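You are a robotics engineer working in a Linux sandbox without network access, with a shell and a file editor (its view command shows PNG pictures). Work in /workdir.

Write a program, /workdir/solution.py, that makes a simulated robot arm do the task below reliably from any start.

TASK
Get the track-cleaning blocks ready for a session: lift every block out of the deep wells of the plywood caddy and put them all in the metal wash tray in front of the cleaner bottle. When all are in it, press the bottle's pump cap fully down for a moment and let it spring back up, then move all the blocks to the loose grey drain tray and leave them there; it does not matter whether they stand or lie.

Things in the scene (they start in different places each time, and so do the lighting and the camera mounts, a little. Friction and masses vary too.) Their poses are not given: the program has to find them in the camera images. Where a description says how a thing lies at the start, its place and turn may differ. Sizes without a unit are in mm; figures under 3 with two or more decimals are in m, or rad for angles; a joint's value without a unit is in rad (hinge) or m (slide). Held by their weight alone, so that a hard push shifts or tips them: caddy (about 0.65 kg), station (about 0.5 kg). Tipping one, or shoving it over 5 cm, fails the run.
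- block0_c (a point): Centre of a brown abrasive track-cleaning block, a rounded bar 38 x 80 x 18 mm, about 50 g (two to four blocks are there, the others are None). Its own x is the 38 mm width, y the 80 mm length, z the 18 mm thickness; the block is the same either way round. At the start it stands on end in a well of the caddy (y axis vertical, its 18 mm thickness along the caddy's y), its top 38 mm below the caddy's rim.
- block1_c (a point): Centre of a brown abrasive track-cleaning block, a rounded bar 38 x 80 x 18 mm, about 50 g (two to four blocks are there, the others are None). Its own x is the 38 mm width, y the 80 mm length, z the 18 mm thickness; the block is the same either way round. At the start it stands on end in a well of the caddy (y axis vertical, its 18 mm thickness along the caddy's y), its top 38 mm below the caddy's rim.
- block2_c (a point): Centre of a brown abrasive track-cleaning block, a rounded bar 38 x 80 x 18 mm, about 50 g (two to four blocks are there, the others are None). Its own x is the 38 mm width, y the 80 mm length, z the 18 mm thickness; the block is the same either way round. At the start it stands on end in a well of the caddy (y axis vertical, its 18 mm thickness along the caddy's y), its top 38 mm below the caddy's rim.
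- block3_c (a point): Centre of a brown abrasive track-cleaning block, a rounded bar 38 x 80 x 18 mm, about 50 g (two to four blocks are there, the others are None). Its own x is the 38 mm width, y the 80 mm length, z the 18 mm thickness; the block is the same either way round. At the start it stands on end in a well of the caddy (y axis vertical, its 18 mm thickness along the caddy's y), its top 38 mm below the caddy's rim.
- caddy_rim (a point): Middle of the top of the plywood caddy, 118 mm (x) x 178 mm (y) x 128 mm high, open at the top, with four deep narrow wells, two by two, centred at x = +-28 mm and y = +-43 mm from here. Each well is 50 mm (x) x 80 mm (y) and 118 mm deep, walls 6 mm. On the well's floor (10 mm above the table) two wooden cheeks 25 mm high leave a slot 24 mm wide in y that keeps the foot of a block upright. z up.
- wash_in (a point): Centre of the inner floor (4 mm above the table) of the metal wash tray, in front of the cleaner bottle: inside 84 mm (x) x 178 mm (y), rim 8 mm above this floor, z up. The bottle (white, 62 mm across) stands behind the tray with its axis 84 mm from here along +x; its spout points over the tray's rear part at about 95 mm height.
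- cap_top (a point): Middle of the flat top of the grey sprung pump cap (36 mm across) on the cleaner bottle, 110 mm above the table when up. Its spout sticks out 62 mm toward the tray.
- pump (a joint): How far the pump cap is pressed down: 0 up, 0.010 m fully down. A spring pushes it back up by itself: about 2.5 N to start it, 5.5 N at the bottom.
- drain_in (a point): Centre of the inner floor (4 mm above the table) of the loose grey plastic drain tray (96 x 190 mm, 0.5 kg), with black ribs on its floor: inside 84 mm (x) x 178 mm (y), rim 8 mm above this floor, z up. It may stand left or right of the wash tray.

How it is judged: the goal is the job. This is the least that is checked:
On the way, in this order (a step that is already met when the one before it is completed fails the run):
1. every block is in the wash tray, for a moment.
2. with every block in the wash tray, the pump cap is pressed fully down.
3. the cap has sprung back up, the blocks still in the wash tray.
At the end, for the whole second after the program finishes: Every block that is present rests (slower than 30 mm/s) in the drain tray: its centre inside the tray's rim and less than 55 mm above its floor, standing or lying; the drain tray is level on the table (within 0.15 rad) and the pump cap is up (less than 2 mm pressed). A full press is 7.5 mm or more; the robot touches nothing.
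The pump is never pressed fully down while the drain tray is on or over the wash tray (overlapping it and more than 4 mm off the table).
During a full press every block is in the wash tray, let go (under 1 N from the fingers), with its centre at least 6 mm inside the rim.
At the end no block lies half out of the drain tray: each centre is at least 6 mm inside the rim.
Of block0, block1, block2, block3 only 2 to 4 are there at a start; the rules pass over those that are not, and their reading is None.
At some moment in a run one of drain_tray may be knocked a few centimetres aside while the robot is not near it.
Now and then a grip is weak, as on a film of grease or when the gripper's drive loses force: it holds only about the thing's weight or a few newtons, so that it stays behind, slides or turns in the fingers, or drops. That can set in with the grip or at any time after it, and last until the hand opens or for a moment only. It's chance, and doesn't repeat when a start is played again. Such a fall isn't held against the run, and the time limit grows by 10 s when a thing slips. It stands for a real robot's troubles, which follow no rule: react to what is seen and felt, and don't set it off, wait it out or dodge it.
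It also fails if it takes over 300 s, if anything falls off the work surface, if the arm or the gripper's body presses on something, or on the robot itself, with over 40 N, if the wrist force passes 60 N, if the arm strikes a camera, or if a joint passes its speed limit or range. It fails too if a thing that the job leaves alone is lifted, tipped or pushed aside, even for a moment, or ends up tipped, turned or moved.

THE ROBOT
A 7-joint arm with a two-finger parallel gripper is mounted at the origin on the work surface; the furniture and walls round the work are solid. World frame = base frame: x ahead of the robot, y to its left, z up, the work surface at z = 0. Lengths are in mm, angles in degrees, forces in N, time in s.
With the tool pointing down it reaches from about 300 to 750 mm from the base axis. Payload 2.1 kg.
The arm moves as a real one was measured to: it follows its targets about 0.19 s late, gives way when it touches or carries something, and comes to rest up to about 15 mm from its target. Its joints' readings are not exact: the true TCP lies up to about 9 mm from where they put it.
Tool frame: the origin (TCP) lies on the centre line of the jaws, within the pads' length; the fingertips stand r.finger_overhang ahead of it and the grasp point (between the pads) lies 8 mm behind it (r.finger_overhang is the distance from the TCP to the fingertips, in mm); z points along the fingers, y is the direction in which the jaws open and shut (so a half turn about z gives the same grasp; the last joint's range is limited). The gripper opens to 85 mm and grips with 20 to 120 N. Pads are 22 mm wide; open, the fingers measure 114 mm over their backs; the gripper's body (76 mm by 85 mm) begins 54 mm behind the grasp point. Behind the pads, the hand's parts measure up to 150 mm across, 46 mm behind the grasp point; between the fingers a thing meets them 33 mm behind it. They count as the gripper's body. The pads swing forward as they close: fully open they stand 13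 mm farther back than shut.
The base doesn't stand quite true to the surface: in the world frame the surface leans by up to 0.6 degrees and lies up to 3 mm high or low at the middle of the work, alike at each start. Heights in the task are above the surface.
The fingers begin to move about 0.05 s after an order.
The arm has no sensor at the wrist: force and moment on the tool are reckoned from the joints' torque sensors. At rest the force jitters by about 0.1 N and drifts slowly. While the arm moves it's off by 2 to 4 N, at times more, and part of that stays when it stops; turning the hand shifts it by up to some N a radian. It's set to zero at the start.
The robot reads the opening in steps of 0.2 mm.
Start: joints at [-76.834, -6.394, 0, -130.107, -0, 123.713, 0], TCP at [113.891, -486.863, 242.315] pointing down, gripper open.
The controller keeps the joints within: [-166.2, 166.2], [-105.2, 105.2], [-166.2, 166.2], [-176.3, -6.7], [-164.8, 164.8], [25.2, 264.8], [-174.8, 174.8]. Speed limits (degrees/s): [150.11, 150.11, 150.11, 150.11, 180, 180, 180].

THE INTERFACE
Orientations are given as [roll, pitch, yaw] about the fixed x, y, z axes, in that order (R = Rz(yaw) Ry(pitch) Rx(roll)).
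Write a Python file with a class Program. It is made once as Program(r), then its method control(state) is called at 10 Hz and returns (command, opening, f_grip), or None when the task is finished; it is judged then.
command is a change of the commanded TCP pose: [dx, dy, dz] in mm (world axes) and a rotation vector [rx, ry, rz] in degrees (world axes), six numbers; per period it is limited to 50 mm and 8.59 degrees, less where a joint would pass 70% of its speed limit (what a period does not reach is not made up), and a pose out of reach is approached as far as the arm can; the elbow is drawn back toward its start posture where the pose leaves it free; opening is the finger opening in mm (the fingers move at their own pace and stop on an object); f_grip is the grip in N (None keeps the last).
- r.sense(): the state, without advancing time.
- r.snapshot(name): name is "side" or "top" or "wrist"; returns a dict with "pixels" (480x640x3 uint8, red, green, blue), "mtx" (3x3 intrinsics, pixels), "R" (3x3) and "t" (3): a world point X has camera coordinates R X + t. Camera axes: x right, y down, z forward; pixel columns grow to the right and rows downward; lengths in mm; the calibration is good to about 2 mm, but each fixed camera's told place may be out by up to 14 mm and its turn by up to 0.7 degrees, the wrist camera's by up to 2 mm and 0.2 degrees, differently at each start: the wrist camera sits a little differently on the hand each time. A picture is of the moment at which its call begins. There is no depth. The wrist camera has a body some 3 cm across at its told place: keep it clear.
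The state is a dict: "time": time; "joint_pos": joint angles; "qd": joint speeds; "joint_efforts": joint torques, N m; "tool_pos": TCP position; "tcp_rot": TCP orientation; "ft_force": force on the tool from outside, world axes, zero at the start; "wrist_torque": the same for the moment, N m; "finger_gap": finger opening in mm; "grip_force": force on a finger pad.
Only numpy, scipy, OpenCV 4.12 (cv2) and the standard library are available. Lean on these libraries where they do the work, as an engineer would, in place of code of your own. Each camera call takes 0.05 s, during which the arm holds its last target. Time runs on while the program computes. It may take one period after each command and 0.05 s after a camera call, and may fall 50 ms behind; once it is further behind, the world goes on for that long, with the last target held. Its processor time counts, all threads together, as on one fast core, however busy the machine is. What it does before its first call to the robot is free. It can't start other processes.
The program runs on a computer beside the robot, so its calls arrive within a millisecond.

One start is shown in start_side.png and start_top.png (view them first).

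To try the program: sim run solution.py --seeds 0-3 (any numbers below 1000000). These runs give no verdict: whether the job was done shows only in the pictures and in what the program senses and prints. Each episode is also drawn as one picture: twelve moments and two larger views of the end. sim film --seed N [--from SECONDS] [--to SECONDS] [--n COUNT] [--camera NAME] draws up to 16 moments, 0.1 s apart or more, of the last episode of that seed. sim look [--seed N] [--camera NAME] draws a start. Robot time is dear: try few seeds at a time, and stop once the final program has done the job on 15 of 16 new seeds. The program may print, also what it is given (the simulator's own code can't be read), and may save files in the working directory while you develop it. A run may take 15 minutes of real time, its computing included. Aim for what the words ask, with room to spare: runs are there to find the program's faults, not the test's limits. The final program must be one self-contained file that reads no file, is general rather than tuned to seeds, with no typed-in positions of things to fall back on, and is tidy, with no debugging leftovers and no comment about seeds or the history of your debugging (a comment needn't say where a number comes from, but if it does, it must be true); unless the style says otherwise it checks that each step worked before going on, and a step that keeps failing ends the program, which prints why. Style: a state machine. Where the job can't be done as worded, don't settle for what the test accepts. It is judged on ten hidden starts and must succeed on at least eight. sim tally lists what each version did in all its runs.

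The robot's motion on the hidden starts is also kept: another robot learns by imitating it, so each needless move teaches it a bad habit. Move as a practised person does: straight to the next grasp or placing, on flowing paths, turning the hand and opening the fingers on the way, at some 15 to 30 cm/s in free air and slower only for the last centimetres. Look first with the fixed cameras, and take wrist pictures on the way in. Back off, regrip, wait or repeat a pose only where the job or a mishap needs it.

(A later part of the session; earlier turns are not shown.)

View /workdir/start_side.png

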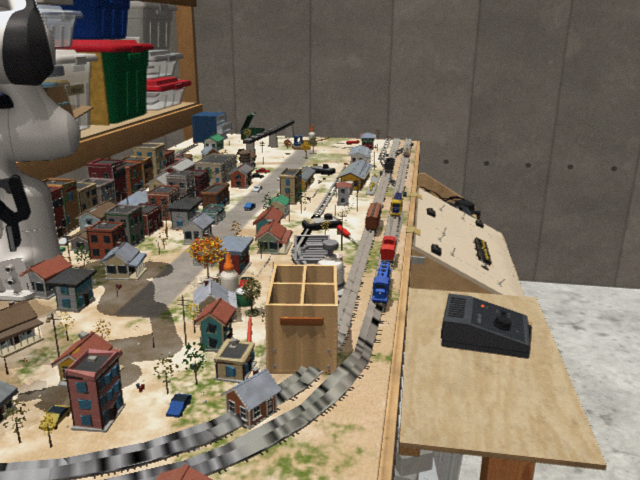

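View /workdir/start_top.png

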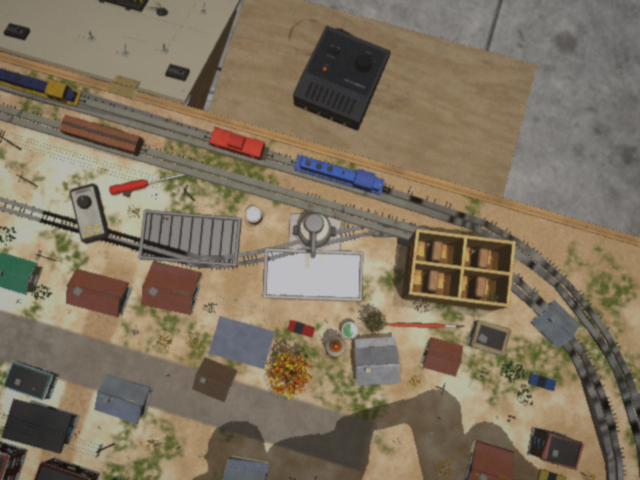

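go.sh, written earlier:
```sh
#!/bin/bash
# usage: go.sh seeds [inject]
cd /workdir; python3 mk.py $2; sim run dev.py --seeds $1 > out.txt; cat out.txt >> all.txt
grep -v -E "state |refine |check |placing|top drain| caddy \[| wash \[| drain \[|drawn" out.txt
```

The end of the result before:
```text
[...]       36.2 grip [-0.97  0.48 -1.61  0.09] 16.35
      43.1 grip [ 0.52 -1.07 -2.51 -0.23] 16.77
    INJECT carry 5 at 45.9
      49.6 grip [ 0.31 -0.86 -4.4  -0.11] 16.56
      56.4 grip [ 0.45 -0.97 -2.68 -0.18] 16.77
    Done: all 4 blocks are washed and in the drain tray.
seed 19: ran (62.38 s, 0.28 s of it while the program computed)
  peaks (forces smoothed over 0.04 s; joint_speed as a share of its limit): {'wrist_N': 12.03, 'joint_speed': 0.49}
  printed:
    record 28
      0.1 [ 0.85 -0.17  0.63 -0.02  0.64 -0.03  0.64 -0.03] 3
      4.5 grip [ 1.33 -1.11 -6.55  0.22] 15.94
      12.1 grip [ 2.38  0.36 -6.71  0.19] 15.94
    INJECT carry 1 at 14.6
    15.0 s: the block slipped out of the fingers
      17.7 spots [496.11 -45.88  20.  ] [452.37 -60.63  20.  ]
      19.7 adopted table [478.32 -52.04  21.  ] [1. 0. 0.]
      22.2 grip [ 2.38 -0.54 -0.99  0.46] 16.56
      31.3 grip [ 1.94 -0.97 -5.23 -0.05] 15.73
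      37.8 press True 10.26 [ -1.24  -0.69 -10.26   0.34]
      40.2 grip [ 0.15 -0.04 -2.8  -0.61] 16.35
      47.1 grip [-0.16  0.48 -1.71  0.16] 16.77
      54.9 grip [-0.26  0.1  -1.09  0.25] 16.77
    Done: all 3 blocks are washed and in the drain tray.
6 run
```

```bash
cd /workdir && cat -n solution.py | sed -n 1,620p
```

```bash
cd /workdir && cat -n solution.py | sed -n 620,1200p
```

```bash
cd /workdir && cat mk.py go.sh inj2.py ed.py t2.py t10.py lg.py; sim tally
```

```text
     1	"""Track-cleaning blocks: caddy -> wash tray, one stroke of the pump, wash tray -> drain tray.
     2	
     3	The top camera finds the caddy and the trays; wrist pictures taken on the way in refine them and
     4	check the blocks; heights are found by touch. A block that slips or falls is searched for, in
     5	whatever pose it has come to rest, and fetched again. Program.run is the state machine.
     6	
     7	Units are mm, degrees, N and s. A pose is (x, y, z, yaw); that of the hand is at its fingertips.
     8	"""
     9	from collections import Counter, deque
    10	from dataclasses import dataclass
    11	
    12	import cv2
    13	import numpy as np
    14	from scipy.spatial.transform import Rotation
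    15	
    16	cv2.setNumThreads(1)
    17	
    18	# The things, each in its own frame with z = 0 on the table.
    19	RIM_Z = 128.0
    20	WELL_FLOOR_Z = 10.0
    21	CHEEK_Z = 35.0
    22	WELLS = [(x, y) for x in (-28.0, 28.0) for y in (-43.0, 43.0)]
    23	FLOOR_Z = 4.0
    24	LIP_Z = 12.0
    25	TRAY_HALF = np.array([42.0, 89.0])
    26	CAP_X, CAP_Z, STROKE = 84.0, 110.0, 10.0
    27	BLOCK_HALF = np.array([19.0, 40.0, 9.0])
    28	STANDING = np.array([[1.0, 0, 0], [0, 0, -1], [0, 1, 0]])
    29	FLAT = np.eye(3)
    30	ON_EDGE = np.array([[0.0, 0, -1], [0, 1, 0], [1, 0, 0]])
    31	BROWN = np.array([0.56, -0.04])  # rough warmth and pinkness of a block; each camera's are read from its pictures
    32	
    33	# How the job is done.
    34	SPEED, SPEED_UP, SLOW_DOWN, CORNERING = 280.0, 700.0, 350.0, 800.0
    35	CREEP = 30.0
    36	GRIP_FORCE = 60.0
    37	PLAY = 10.0  # the jaws open this much wider than the block
    38	SPACING = 21.0  # between blocks standing in a tray
    39	TOUCH, PRESS, BUMP = 4.5, 10.0, 16.0
    40	WITHIN_REACH = np.array([570.0, 0, 0, 0]), (180, 480), 28  # middle pose, half spans, half turn
    41	TRIES = 5
    42	TIME_LIMIT = 290.0
    43	
    44	
    45	# ---------------------------------------------------------------- geometry
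    46	
    47	def rot_z(angle):
    48	    c, s = np.cos(np.radians(angle)), np.sin(np.radians(angle))
    49	    return np.array([[c, -s, 0.0], [s, c, 0.0], [0.0, 0.0, 1.0]])
    50	
    51	
    52	def to_world(pose, points):
    53	    return np.asarray(points, float) @ rot_z(pose[3]).T + pose[:3]
    54	
    55	
    56	def to_local(pose, points):
    57	    return (np.asarray(points, float) - pose[:3]) @ rot_z(pose[3])
    58	
    59	
    60	def grid(*axes):
    61	    return np.stack(np.meshgrid(*axes, indexing="ij"), -1).reshape(-1, len(axes)).astype(float)
    62	
    63	
    64	def span(half, step):
    65	    return np.arange(-half, half + 1e-6, step)
    66	
    67	
    68	SIGNS = grid([-1, 1], [-1, 1], [-1, 1])
    69	BLOCK_CORNERS = np.vstack([SIGNS * (BLOCK_HALF - 2.5 + 2.5 * axis) for axis in np.eye(3)])
    70	BLOCK_SKIN = grid(*[np.linspace(-h, h, n) for h, n in zip(BLOCK_HALF, (6, 11, 3))])
    71	
    72	
    73	@dataclass(eq=False)
    74	class Block:
    75	    """A block's centre and axes in the frame of its host: caddy, wash, drain, table or hand."""
    76	    host: str
    77	    centre: np.ndarray
    78	    axes: np.ndarray
    79	    lost: bool = False
    80	    misses: int = 0
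    81	
    82	    def points(self, pose, shape=BLOCK_CORNERS):
    83	        return to_world(pose, shape @ self.axes.T + self.centre)
    84	
    85	    def half_height(self):
    86	        return (BLOCK_CORNERS @ self.axes[2]).max()
    87	
    88	    def stands(self):
    89	        return abs(self.axes[2, 1]) > 0.9
    90	
    91	    def moved_to(self, host, old_pose, new_pose):
    92	        centre = to_local(new_pose, to_world(old_pose, self.centre))
    93	        return Block(host, centre, rot_z(old_pose[3] - new_pose[3]) @ self.axes)
    94	
    95	
    96	def hand_boxes(gap):
    97	    """The hand as boxes (x from, x to, y from, y to, z from, z to) about its fingertips; the camera last."""
    98	    g = gap / 2
    99	    finger = [(11, g, g + 8, 0, 18), (13.5, g, g + 15, 18, 38), (20, 0, g + 33, 38, 60), (20, 0, max(g + 33, 62), 60, 100)]
   100	    return np.array([(-w, w, *sorted((s * a, s * b)), low, high) for w, a, b, low, high in finger for s in (-1, 1)]
   101	                    + [(-38, 38, -43, 43, 71, 300), (-105, 0, -25, 25, 122, 300)])
   102	
   103	
   104	def clearance(pose, boxes, obstacles):
   105	    """Least distance between boxes let down from above to pose, and the obstacle points."""
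   106	    x, y, z = to_local(pose, obstacles).T[:, :, None]
   107	    return np.max([boxes[:, 0] - x, x - boxes[:, 1], boxes[:, 2] - y, y - boxes[:, 3], boxes[:, 4] - z], 0).min(initial=np.inf)
   108	
   109	
   110	def arch(start, rise, goal, descent, height):
   111	    """A path straight up, over in a curve drawn toward height, and straight down; and where the curve lies."""
   112	    a, b = start + [0, 0, rise], goal + [0, 0, descent]
   113	    u = np.linspace(0, 1, 60)[:, None]
   114	    curve = ((1 - u) ** 3 * a + 3 * (1 - u) ** 2 * u * [*a[:2], max(height, a[2])]
   115	             + 3 * (1 - u) * u ** 2 * [*b[:2], max(height, b[2])] + u ** 3 * b)
   116	    path = np.vstack([start, curve, goal])
   117	    length = np.r_[0, np.cumsum(np.linalg.norm(np.diff(path, axis=0), axis=1) + 1e-6)]
   118	    s = np.linspace(0, length[-1], int(length[-1] / 3) + 4)
   119	    return s, np.column_stack([np.interp(s, length, c) for c in path.T]), length[1], length[-2]
   120	
   121	
   122	def speed_limits(s, path, end_speed):
   123	    """The speed at each point of a path that allows for its bends and its end."""
   124	    bend = np.linalg.norm(np.gradient(np.gradient(path, s, axis=0), s, axis=0), axis=1)
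   125	    limit = np.clip(np.sqrt(CORNERING / (bend + 1e-9)), 90, SPEED)
   126	    limit[-1] = end_speed
   127	    return np.sqrt(np.minimum.accumulate((limit ** 2 + 2 * SLOW_DOWN * s)[::-1])[::-1] - 2 * SLOW_DOWN * s + 1e-6)
   128	
   129	
   130	# ---------------------------------------------------------------- pictures
   131	
   132	LOG = np.log(np.arange(256, dtype=np.float32) + 4)
   133	CHANNELS = np.array([[0, 1, 0], [1, 0, -1], [1, -2, 1]], np.float32)
   134	
   135	
   136	class View:
   137	    """A picture as log brightness, warmth (red against blue) and pinkness; shadows barely change the last two."""
   138	
   139	    def __init__(self, shot):
   140	        self.eye = -shot["R"].T @ shot["t"]
   141	        self.camera = shot["mtx"] @ shot["R"]
   142	        self.image = cv2.transform(cv2.GaussianBlur(cv2.LUT(shot["pixels"], LOG), (0, 0), 0.8), CHANNELS)
   143	        self.evidence = None  # its brownness, once that is needed
   144	
   145	    def turn(self, rotation, about):
   146	        self.eye, self.camera = about + rotation @ (self.eye - about), self.camera @ rotation.T
   147	
   148	    def project(self, points):
   149	        p = (points - self.eye).astype(np.float32) @ self.camera.T.astype(np.float32)
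   150	        return p[..., :2] / np.maximum(p[..., 2:], 1.0)
   151	
   152	    def point_at(self, pixel, z):
   153	        ray = np.linalg.solve(self.camera, [*pixel, 1.0])
   154	        return self.eye + ray * (z - self.eye[2]) / ray[2]
   155	
   156	    def sample(self, points):
   157	        """The channels at a 2-d array of world points; NaN where nothing is seen."""
   158	        return cv2.remap(self.image, self.project(points), None, cv2.INTER_LINEAR, borderValue=(np.nan,) * 4)
   159	
   160	    def hull(self, points):
   161	        return cv2.convexHull(self.project(points))
   162	
   163	    def mask(self, *bodies, grow=0):
   164	        mask = np.zeros(self.image.shape[:2], np.uint8)
   165	        for points in bodies:
   166	            hull = np.rint(self.hull(points)).astype(np.int32)
   167	            cv2.fillConvexPoly(mask, hull, 1)
   168	            if grow:
   169	                cv2.polylines(mask, [hull], True, 1, 2 * grow)
   170	        return mask > 0
   171	
   172	    def brownness(self, hue, backdrops=()):
   173	        """Per pixel from 1 (the blocks' hue) to -1; 0 where nothing is seen.
   174	
   175	        Glare draws a block's hue toward that of its backdrop, so in front of one of the (body, share)
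   176	        backdrops it is enough to lie that share of the way from the backdrop's hue to the blocks'.
   177	        """
   178	        light, warm, pink = cv2.split(cv2.blur(self.image, (3, 3)))
   179	        tint = pink - warm * np.float32(hue[1] / hue[0])
   180	        off = np.square(np.square((warm - np.float32(0.93 * hue[0])) / 0.15)) + np.square(tint / 0.036)
   181	        evidence = cv2.patchNaNs(np.clip(2 - 2 * off, -1, 1), 0)
   182	        brownish = (warm > 0.58 * hue[0]) & (warm < hue[0] + 0.2) & (np.abs(tint) < 0.06)
   183	        evidence[brownish & (evidence < -0.3)] = -0.3
   184	        evidence[brownish & (light < 3.8)] = 1
   185	        for body, share in backdrops:
   186	            inside = self.mask(body) & np.isfinite(light)
   187	            hues, plain = np.column_stack([warm[inside], 3 * pink[inside]]), evidence[inside] < 0
   188	            if plain.sum() > 500:
   189	                backdrop = np.median(hues[plain][::9], 0)
   190	                way = hue * [1, 3] - backdrop
   191	                along, beside = ((hues - backdrop) @ np.array([way, [way[1], -way[0]]]).T / np.linalg.norm(way)).T
   192	                along /= np.linalg.norm(way)
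   193	                fits = (np.abs(beside) < 0.17) & (along < 1.5)
   194	                evidence[inside] = np.maximum(evidence[inside], np.where(fits, np.clip((along - share) / 0.12, -1, 1), -1))
   195	        evidence[(light < 3.4) | (light > 5.3)] = -1
   196	        return evidence
   197	
   198	
   199	# An edge model has a row per sample: point, normal, and the weights of a step along the normal
   200	# toward brighter, toward brighter or darker, and toward warmer.
   201	BRIGHTER, DARKER, EITHER, WARMER, COOLER = (1, 0, 0), (-1, 0, 0), (0, 0.6, 0), (0, 0, 1.5), (0, 0, -2)
   202	
   203	
   204	def edge(a, b, normal, kind, step=7.0):
   205	    a, b = np.array(a, float), np.array(b, float)
   206	    n = int(np.linalg.norm(b - a) / step)
   207	    points = a + (b - a) * ((np.arange(n) + 0.5) / n)[:, None]
   208	    return np.hstack([points, np.tile([*normal, 0.0, *kind], (n, 1))])
   209	
   210	
   211	def rectangle(x, y, hx, hy, z, kind):
   212	    return np.vstack([e for s in (-1, 1) for e in (
   213	        edge((x + s * hx, y - hy, z), (x + s * hx, y + hy, z), (s, 0), kind),
   214	        edge((x - hx, y + s * hy, z), (x + hx, y + s * hy, z), (0, s), kind))])
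   215	
   216	
   217	def about_bottle(radius, z, angles, kind=EITHER):
   218	    """An arc about the bottle's axis in the wash tray's frame; the spout is at 180 degrees."""
   219	    a = np.radians(angles)
   220	    normal = np.column_stack([np.cos(a), np.sin(a), 0 * a])
   221	    return np.hstack([[CAP_X, 0, z] + radius * normal, normal, np.tile(kind, (len(a), 1))])
   222	
   223	
   224	WELL_EDGES = np.vstack([rectangle(x, y, 25, 40, RIM_Z, BRIGHTER) for x, y in WELLS])
   225	CADDY_OUTLINE = rectangle(0, 0, 59, 89, RIM_Z, COOLER)
   226	TRAY_OUTLINE = rectangle(0, 0, 48, 95, LIP_Z, WARMER)
   227	CAP_BACK = about_bottle(18, CAP_Z - 1, span(80, 10))
   228	CAP_SKIRT = about_bottle(18, CAP_Z - 14, np.r_[110:160:6, 202:252:6], BRIGHTER)
   229	RIB_EDGES = np.vstack([edge((-39, y + 1.5 * s, FLOOR_Z + 1), (39, y + 1.5 * s, FLOOR_Z + 1), (0, s), BRIGHTER, 13)
   230	                       for y in span(80, 20) for s in (-1, 1)])
   231	FLOOR_EDGES = rectangle(0, 0, *TRAY_HALF, LIP_Z, DARKER)
   232	
   233	
   234	def facing(edges, eye):
   235	    return np.sum((eye - edges[:, :3]) * edges[:, 3:6], 1)
   236	
   237	
   238	def model_edges(name, eye):
   239	    """The edges of the caddy or a tray that show from eye, in the thing's frame."""
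   240	    outline = (CADDY_OUTLINE if name == "caddy" else TRAY_OUTLINE).copy()
   241	    outline[facing(outline, eye) > (0 if name == "caddy" else 20), 2] = 0.0
   242	    if name == "caddy":
   243	        uprights = []
   244	        for corner in grid([-59, 59], [-89, 89]):
   245	            toward = (eye[:2] - corner) * corner > 0
   246	            if toward[0] != toward[1]:
   247	                across = (eye[:2] - corner)[::-1] * [1, -1]
   248	                across *= np.sign(across @ corner) / np.linalg.norm(across)
   249	                uprights.append(edge((*corner, 0), (*corner, RIM_Z), across, COOLER, 10))
   250	        return np.vstack([WELL_EDGES, outline] + uprights)
   251	    if name == "drain":
   252	        return np.vstack([outline, RIB_EDGES])
   253	    floor = FLOOR_EDGES.copy()
   254	    floor[facing(floor, eye) < 0, 2] = FLOOR_Z
   255	    return np.vstack([outline, floor, CAP_BACK, CAP_SKIRT])
   256	
   257	
   258	def edge_strength(step, edges):
   259	    """How well steps in the channels (..., edge, channel) agree with the edges' kinds."""
   260	    step = np.nan_to_num(step[..., :2])
   261	    step = step / (np.abs(step) + 0.15)
   262	    return step[..., 0] * edges[:, 6] + np.abs(step[..., 0]) * edges[:, 7] + step[..., 1] * edges[:, 8]
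   263	
   264	
   265	def edge_scores(view, edges, poses, reach=1.5):
   266	    c, s = np.cos(np.radians(poses[:, 3:])), np.sin(np.radians(poses[:, 3:]))
   267	    sides = []
   268	    for side in (reach, -reach):
   269	        x, y, z = (edges[:, :3] + side * edges[:, 3:6]).T
   270	        sides.append(view.sample(np.stack([c * x - s * y + poses[:, :1], s * x + c * y + poses[:, 1:2], z + poses[:, 2:3]], -1)))
   271	    return edge_strength(sides[0] - sides[1], edges).mean(1)
   272	
   273	
   274	def pose_score(view, name, pose):
   275	    return edge_scores(view, model_edges(name, to_local(pose, view.eye)), pose[None])[0]
   276	
   277	
   278	def sweep(view, name, centre, half, turn):
   279	    """Tries every pose within half (x, y) and turn of centre on the rectified picture; returns the best."""
   280	    edges = model_edges(name, to_local(centre, view.eye))
   281	    level = RIM_Z if name == "caddy" else 7.0
   282	    edges = edges[np.abs(edges[:, 2] - level) < 20][::2]
   283	    pad = 56
   284	    xs, ys = (c + span(h + 2 * pad, 2) for c, h in zip(centre, half))
   285	    plane = view.sample(grid(xs, ys, [centre[2] + level]).reshape(len(xs), len(ys), 3))
   286	    slopes = []
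   287	    for channel in (0, 1):
   288	        gx, gy = (np.nan_to_num(g) * 2 for g in np.gradient(plane[..., channel]))
   289	        scale = 100 / (np.sqrt(gx * gx + gy * gy) + 0.15)
   290	        slopes.append((gx * scale, gy * scale))
   291	    h, w = len(xs) - 2 * pad, len(ys) - 2 * pad
   292	    found = []
   293	    for yaw in centre[3] + span(turn, 4):
   294	        axes = rot_z(yaw)
   295	        total, maps = np.zeros((h, w), np.int16), {}
   296	        for (i, j), row in zip(np.rint(edges[:, :3] @ axes[:2].T / 2).astype(int) + pad, map(tuple, edges[:, 3:])):
< truncated lines 297-358 >
...(y + h, 0), max(x, 0):max(x + w, 0)]
   359	    mask = np.zeros(patch.shape, np.uint8)
   360	    if patch.size:
   361	        cv2.fillConvexPoly(mask, ((hull - (max(x, 0), max(y, 0))) * 16).astype(np.int32), 1, shift=4)
   362	    return patch[mask > 0], cv2.contourArea(hull)
   363	
   364	
   365	def support(sights, points):
   366	    """The brown area, less the other area, that a body's outline covers in the (view, evidence) pairs."""
   367	    return sum(under(view, evidence, points)[0].sum() for view, evidence in sights)
   368	
   369	
   370	def coverage(sights, points):
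   371	    """The share of a body's outline that is seen, and the share of that which is brown."""
   372	    values, areas = zip(*[under(view, evidence, points) for view, evidence in sights])
   373	    values = np.concatenate(values)
   374	    return np.count_nonzero(values) / sum(areas), values[values > 0].sum() / max(np.abs(values).sum(), 1)
   375	
   376	
   377	def spill(sights, points):
   378	    """The share of brown in a band round a body's outline."""
   379	    middle = points.mean(0)
   380	    away = (points - middle) / np.linalg.norm(points - middle, axis=1)[:, None]
   381	    counts = []
   382	    for margin in (5, 16):
   383	        values = np.concatenate([under(v, e, points + margin * away)[0] for v, e in sights])
   384	        counts.append((np.sum(values > 0.9), len(values)))
   385	    brown, total = np.subtract(counts[1], counts[0])
   386	    return brown / max(total, 1)
   387	
   388	
   389	def resting(x, y, level, axes):
   390	    block = Block("table", np.array([x, y, level]), axes)
   391	    block.centre[2] += block.half_height()
   392	    return block
   393	
   394	
   395	def fit_block(sights, block, level, tilt):
   396	    """Pattern search for the pose of a block on level that best covers the brown; returns (support, block)."""
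   397	    world = np.zeros(4)
   398	    best = support(sights, block.points(world))
   399	    moves = np.eye(5)[[0, 1, 4, 2, 3] if tilt else [0, 1, 4]]
   400	    for size in (8, 4, 2, 1):
   401	        for _ in range(6):
   402	            before = best
   403	            for move in np.vstack([moves, -moves]) * size:
   404	                turn = Rotation.from_rotvec(1.5 * move[2:], degrees=True).as_matrix()
   405	                trial = resting(*(block.centre[:2] + move[:2]), level, turn @ block.axes)
   406	                score = support(sights, trial.points(world))
   407	                if score > best:
   408	                    best, block = score, trial
   409	            if best == before:
   410	                break
   411	    return best, block
   412	
   413	
   414	def brown_spots(evidence, count, thickness):
   415	    """The pixels that lie deepest within the brown patches."""
   416	    depth = cv2.distanceTransform(cv2.medianBlur((evidence > 0).astype(np.uint8), 5), cv2.DIST_L2, 3)
   417	    spots = []
   418	    while len(spots) < count and depth.max() > thickness:
   419	        spots.append(cv2.minMaxLoc(depth)[3])
   420	        cv2.circle(depth, spots[-1], int(3 * thickness), 0, -1)
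   421	    return spots
   422	
   423	
   424	# ---------------------------------------------------------------- the arm
   425	
   426	def coupled(even, odd):
   427	    """A 7 x 7 matrix from its parts for joints 2, 4, 6 and for joints 1, 3, 5, 7."""
   428	    matrix = np.zeros((7, 7))
   429	    matrix[1::2, 1::2], matrix[::2, ::2] = even, odd
   430	    return matrix
   431	
   432	
   433	class Arm:
   434	    """Makes the hand follow a reference pose, allowing for the joints' lag and friction."""
   435	
   436	    LINKS = [(0, 333, 0), (0, 0, -90), (0, 316, 90), (82.5, 0, 90), (-82.5, 384, -90), (0, 0, 90), (88, 0, 90)]
   437	    DELAY = 0.285
   438	    # The hand's true turn against the one that the joints report, measured with the wrist camera.
   439	    SKEW = Rotation.from_rotvec([1.05, 0.35, -1.25], degrees=True)
   440	    # How far the joints trail their targets: per unit speed, for dry friction, per unit acceleration.
   441	    DRAG = coupled([[0.131, 0.038, 0], [0.037, 0.156, 0], [0, -0.028, 0.091]],
   442	                   [[0.064, 0.041, 0, 0], [0.03, 0.041, 0, 0], [-0.015, 0, 0.06, 0], [0.016, 0, 0, 0.09]])
   443	    FRICTION = coupled([[0.5, 0.19, 0.14], [0.27, 0.52, -0.04], [0.09, -0.32, 0.95]],
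   444	                       [[0.08, -0.2, 0, 0], [0, 0.33, 0, 0], [-0.18, 0, 0.7, 0], [0.2, 0, 0, 0.68]])
   445	    INERTIA = coupled([[0.013, -0.002, 0.003], [0.003, 0.006, 0.002], [0.002, -0.001, 0.003]],
   446	                      [[0.006, 0.007, 0, 0], [0, 0.004, 0, 0], [-0.004, 0, 0, 0], [0.004, 0, 0, 0.002]])
   447	
   448	    def __init__(self, r):
   449	        self.r = r
   450	        self.now = r.sense()
   451	        self.ref = self.pose()
   452	        self.trail = [(self.now["time"], self.ref.copy())]
   453	        self.sent = np.array([*self.ref[:3], 0, 0, self.ref[3]])
   454	        self.bias = np.zeros(6)
   455	        self.sliding = np.zeros(7)
   456	        self.forces = deque(maxlen=7)  # the latest readings, whose zero drifts
   457	        self.opening = 85.0
   458	
   459	    def pose(self):
   460	        return np.array([*(self.now["tool_pos"] - [0, 0, self.r.finger_overhang]), self.rotation().as_euler("xyz", degrees=True)[2]])
   461	
   462	    def rotation(self):
   463	        return self.SKEW * Rotation.from_euler("xyz", self.now["tcp_rot"], degrees=True)
   464	
   465	    def period(self):
   466	        return float(np.clip(self.r.sense()["time"] - self.trail[-1][0], 0.1, 0.16))
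   467	
   468	    def jacobian(self):
   469	        frame, origin, columns = np.eye(3), np.zeros(3), []
   470	        for (a, d, twist), angle in zip(self.LINKS, self.now["joint_pos"]):
   471	            origin = origin + a * frame[:, 0]
   472	            frame = frame @ Rotation.from_euler("XZ", [twist, angle], degrees=True).as_matrix()
   473	            origin = origin + d * frame[:, 2]
   474	            columns.append([*np.radians(np.cross(frame[:, 2], self.now["tool_pos"] - origin)), *frame[:, 2]])
   475	        return np.transpose(columns)
   476	
   477	    def reference(self, time):
   478	        times, refs = zip(*self.trail)
   479	        x, y, z, yaw = (np.interp(time, times, c) for c in np.transpose(refs))
   480	        return np.array([x, y, z, 0, 0, yaw])
   481	
   482	    def stop(self, axes=(0, 1, 2)):
   483	        """Holds the hand where it is now, along the given axes."""
   484	        axes = list(axes)
   485	        for ref in [self.ref] + [ref for _, ref in self.trail]:
   486	            ref[axes] = self.pose()[axes]
   487	
   488	    def command(self, free=(1, 1, 1)):
   489	        """This period's command; position errors are trimmed out along the free axes only."""
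   490	        time = self.r.sense()["time"]
   491	        self.forces.append(self.now["ft_force"])
   492	        self.trail = self.trail[-8:] + [(time, self.ref.copy())]
   493	        due = self.reference(self.now["time"] - self.DELAY)
   494	        turn = Rotation.from_euler("xyz", [180, 0, due[5]], degrees=True) * self.rotation().inv()
   495	        error = np.array([*((due[:3] - self.pose()[:3]) * free), *turn.as_rotvec(degrees=True)])
   496	        self.bias = np.clip(self.bias + error * np.repeat([0.18, 0.12], 3), -np.repeat([20, 3], 3), np.repeat([20, 3], 3))
   497	        ahead, middle, behind = (self.reference(time - age) for age in (0, 0.1, 0.2))
   498	        J = self.jacobian()
   499	        inverse = np.linalg.pinv(J)
   500	        rate, acceleration = inverse @ (ahead - behind) / 0.2, inverse @ (ahead - 2 * middle + behind) / 0.01
   501	        self.sliding = np.clip(self.sliding + rate / 2, -1, 1)
   502	        lead = J @ (self.DRAG @ rate + self.FRICTION @ self.sliding + self.INERTIA @ acceleration)
   503	        step = middle + lead + self.bias + 0.3 * error - self.sent
   504	        step /= max(1, np.linalg.norm(step[:3]) / 49, np.linalg.norm(step[3:]) / 8.4)
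   505	        self.sent += step
   506	        return step, self.opening, GRIP_FORCE
   507	
   508	
   509	# ---------------------------------------------------------------- what is known of the scene
   510	
   511	BOTTLE = np.vstack([about_bottle(18, CAP_Z, span(180, 20))[:, :3], about_bottle(33, 80, span(180, 12))[:, :3],
   512	                    grid(np.arange(22, 70, 6), [-5, 5], [102]), grid([76, 92], [-41, 41], [45])])
   513	CADDY_RIM = np.vstack([WELL_EDGES, CADDY_OUTLINE])[:, :3]
   514	TRAY_LIP = rectangle(0, 0, 45, 92, LIP_Z, EITHER)[:, :3]
   515	
   516	
   517	class Scene:
   518	    """Poses of the caddy, the trays and the blocks, and the choice of grasps and placings among them."""
   519	
   520	    def __init__(self):
   521	        self.pose = {"table": np.zeros(4)}
   522	        self.blocks = []
   523	        self.hue = BROWN
   524	        self.snags = []  # where a carried block met something unknown
   525	        self.mirages = []  # brown scenery that was taken for a block
   526	
   527	    def points(self, block, shape=BLOCK_CORNERS):
   528	        return block.points(self.pose[block.host], shape)
   529	
   530	    def centre(self, block):
   531	        return to_world(self.pose[block.host], block.centre)
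   532	
   533	    def on_view(self, host=None, but=None):
   534	        return [b for b in self.blocks if b is not but and not b.lost and b.host != "hand" and host in (None, b.host)]
   535	
   536	    def obstacles(self, but=None):
   537	        return np.vstack([to_world(self.pose["caddy"], CADDY_RIM), to_world(self.pose["wash"], BOTTLE),
   538	                          to_world(self.pose["wash"], TRAY_LIP), to_world(self.pose["drain"], TRAY_LIP)]
   539	                         + [self.points(b, BLOCK_SKIN) for b in self.on_view(but=but)] + self.snags)
   540	
   541	    def safe_height(self, a, b, reach):
   542	        """A height that clears everything within reach of the line from a to b."""
   543	        points, line = self.obstacles(), b[:2] - a[:2]
   544	        share = np.clip((points[:, :2] - a[:2]) @ line / (line @ line + 1e-9), 0, 1)
   545	        near = np.linalg.norm(points[:, :2] - a[:2] - share[:, None] * line, axis=1) < reach
   546	        return points[near, 2].max(initial=self.pose["table"][2] + 85) + 8
   547	
   548	    def in_slot(self, block):
   549	        return block.host == "caddy" and block.centre[2] < WELL_FLOOR_Z + 50
   550	
   551	    def well_mouth(self, block):
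   552	        well = min(WELLS, key=lambda w: np.linalg.norm(block.centre[:2] - w))
   553	        return to_world(self.pose["caddy"], grid([-24, 24], [-39, 39], [RIM_Z]) + [*well, 0])
   554	
   555	    def trays(self):
   556	        return [to_world(self.pose[name], TRAY_LIP) for name in ("wash", "drain")]
   557	
   558	    def sights(self, views, block=None):
   559	        """(view, evidence) pairs, blanked where other blocks show and where the caddy would hide this one."""
   560	        pairs = []
   561	        for view in views:
   562	            if view.evidence is None:
   563	                wells = to_world(self.pose["caddy"], WELL_EDGES[:, :3])
   564	                view.evidence = view.brownness(self.hue, zip([wells, *self.trays()], (0.62, 0.35, 0.62)))
   565	            evidence = view.evidence.copy()
   566	            evidence[view.mask(*[self.points(b) for b in self.on_view(but=block) if not self.in_slot(b)], grow=3)] = 0
   567	            if block and self.in_slot(block):
   568	                evidence[~view.mask(self.well_mouth(block))] = 0
   569	            pairs.append((view, evidence))
   570	        return pairs
   571	
   572	    def check(self, views, block, least=0.6):
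   573	        """True if the views show the block about where it is thought to be, False if they show it is not, else None."""
   574	        sights, points = self.sights(views, block), self.points(block)
   575	        shifts = grid(span(4, 2), span(4, 1), [0])
   576	        axes = rot_z(self.pose[block.host][3])
   577	        scores = np.array([support(sights, points + axes @ s) for s in shifts])
   578	        shift = shifts[np.argmax(scores - 0.004 * np.abs(scores).max() * np.linalg.norm(shifts, axis=1))]
   579	        seen, brown = coverage(sights, points + axes @ shift)
   580	        loose = spill([(v, e * v.mask(*self.trays())) for v, e in sights], points + axes @ shift)
   581	        debug("check", block.host, block.centre, shift, seen, brown, loose)
   582	        if seen < (0.08 if self.in_slot(block) else 0.3):
   583	            return None
   584	        if brown < least or loose > 0.25 and not self.in_slot(block):
   585	            return False
   586	        if seen > 0.95 or self.in_slot(block):
   587	            block.centre = block.centre + 0.5 * shift
   588	        return True
   589	
   590	    def adopt(self, block):
   591	        """A block found in the world frame, referred to the thing that it rests in."""
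   592	        world = np.zeros(4)
   593	        for host, half, top in (("wash", TRAY_HALF - 11, 50), ("drain", TRAY_HALF - 11, 50), ("caddy", (59, 89), 200)):
   594	            local = block.moved_to(host, world, self.pose[host])
   595	            if np.all(np.abs(local.centre[:2]) < half) and local.centre[2] < top:
   596	                return local
   597	        return block.moved_to("table", world, self.pose["table"])
   598	
   599	    def is_mirage(self, block):
   600	        return any(np.linalg.norm(block.centre[:2] - spot[:2]) < 30 for spot in self.mirages)
   601	
   602	    def find_block(self, views):
   603	        """The best-shown block that is not yet accounted for, or None."""
   604	        table, caddy = self.pose["table"][2], self.pose["caddy"]
   605	        for x, y in WELLS:
   606	            block = Block("caddy", np.array([x, y, WELL_FLOOR_Z + 40]), STANDING)
   607	            taken = any(np.linalg.norm(b.centre - block.centre) < 20 for b in self.on_view("caddy"))
   608	            if not taken and self.check(views, block) and spill(self.sights(views, block), self.points(block)) < 0.1:
   609	                return block
   610	        sights = self.sights(views)
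   611	        for view, evidence in sights:
   612	            evidence[view.mask(*[self.well_mouth(b) for b in self.on_view("caddy") if self.in_slot(b)]) & (evidence > 0)] = 0.01
   613	        guesses = []
   614	        for view, evidence in sights:
   615	            for pixel in brown_spots(evidence - 0.02, 5, 7):
   616	                for level in (table + 2, table + 22, caddy[2] + CHEEK_Z, caddy[2] + RIM_Z):
   617	                    for attitude in (FLAT, ON_EDGE, STANDING):
   618	                        x, y, _ = view.point_at(pixel, resting(0, 0, level, attitude).centre[2])
   619	                        over_caddy = np.all(np.abs(to_local(caddy, [x, y, 0])[:2]) < (62, 92))
   620	                        if over_caddy == (level > table + 25):
```

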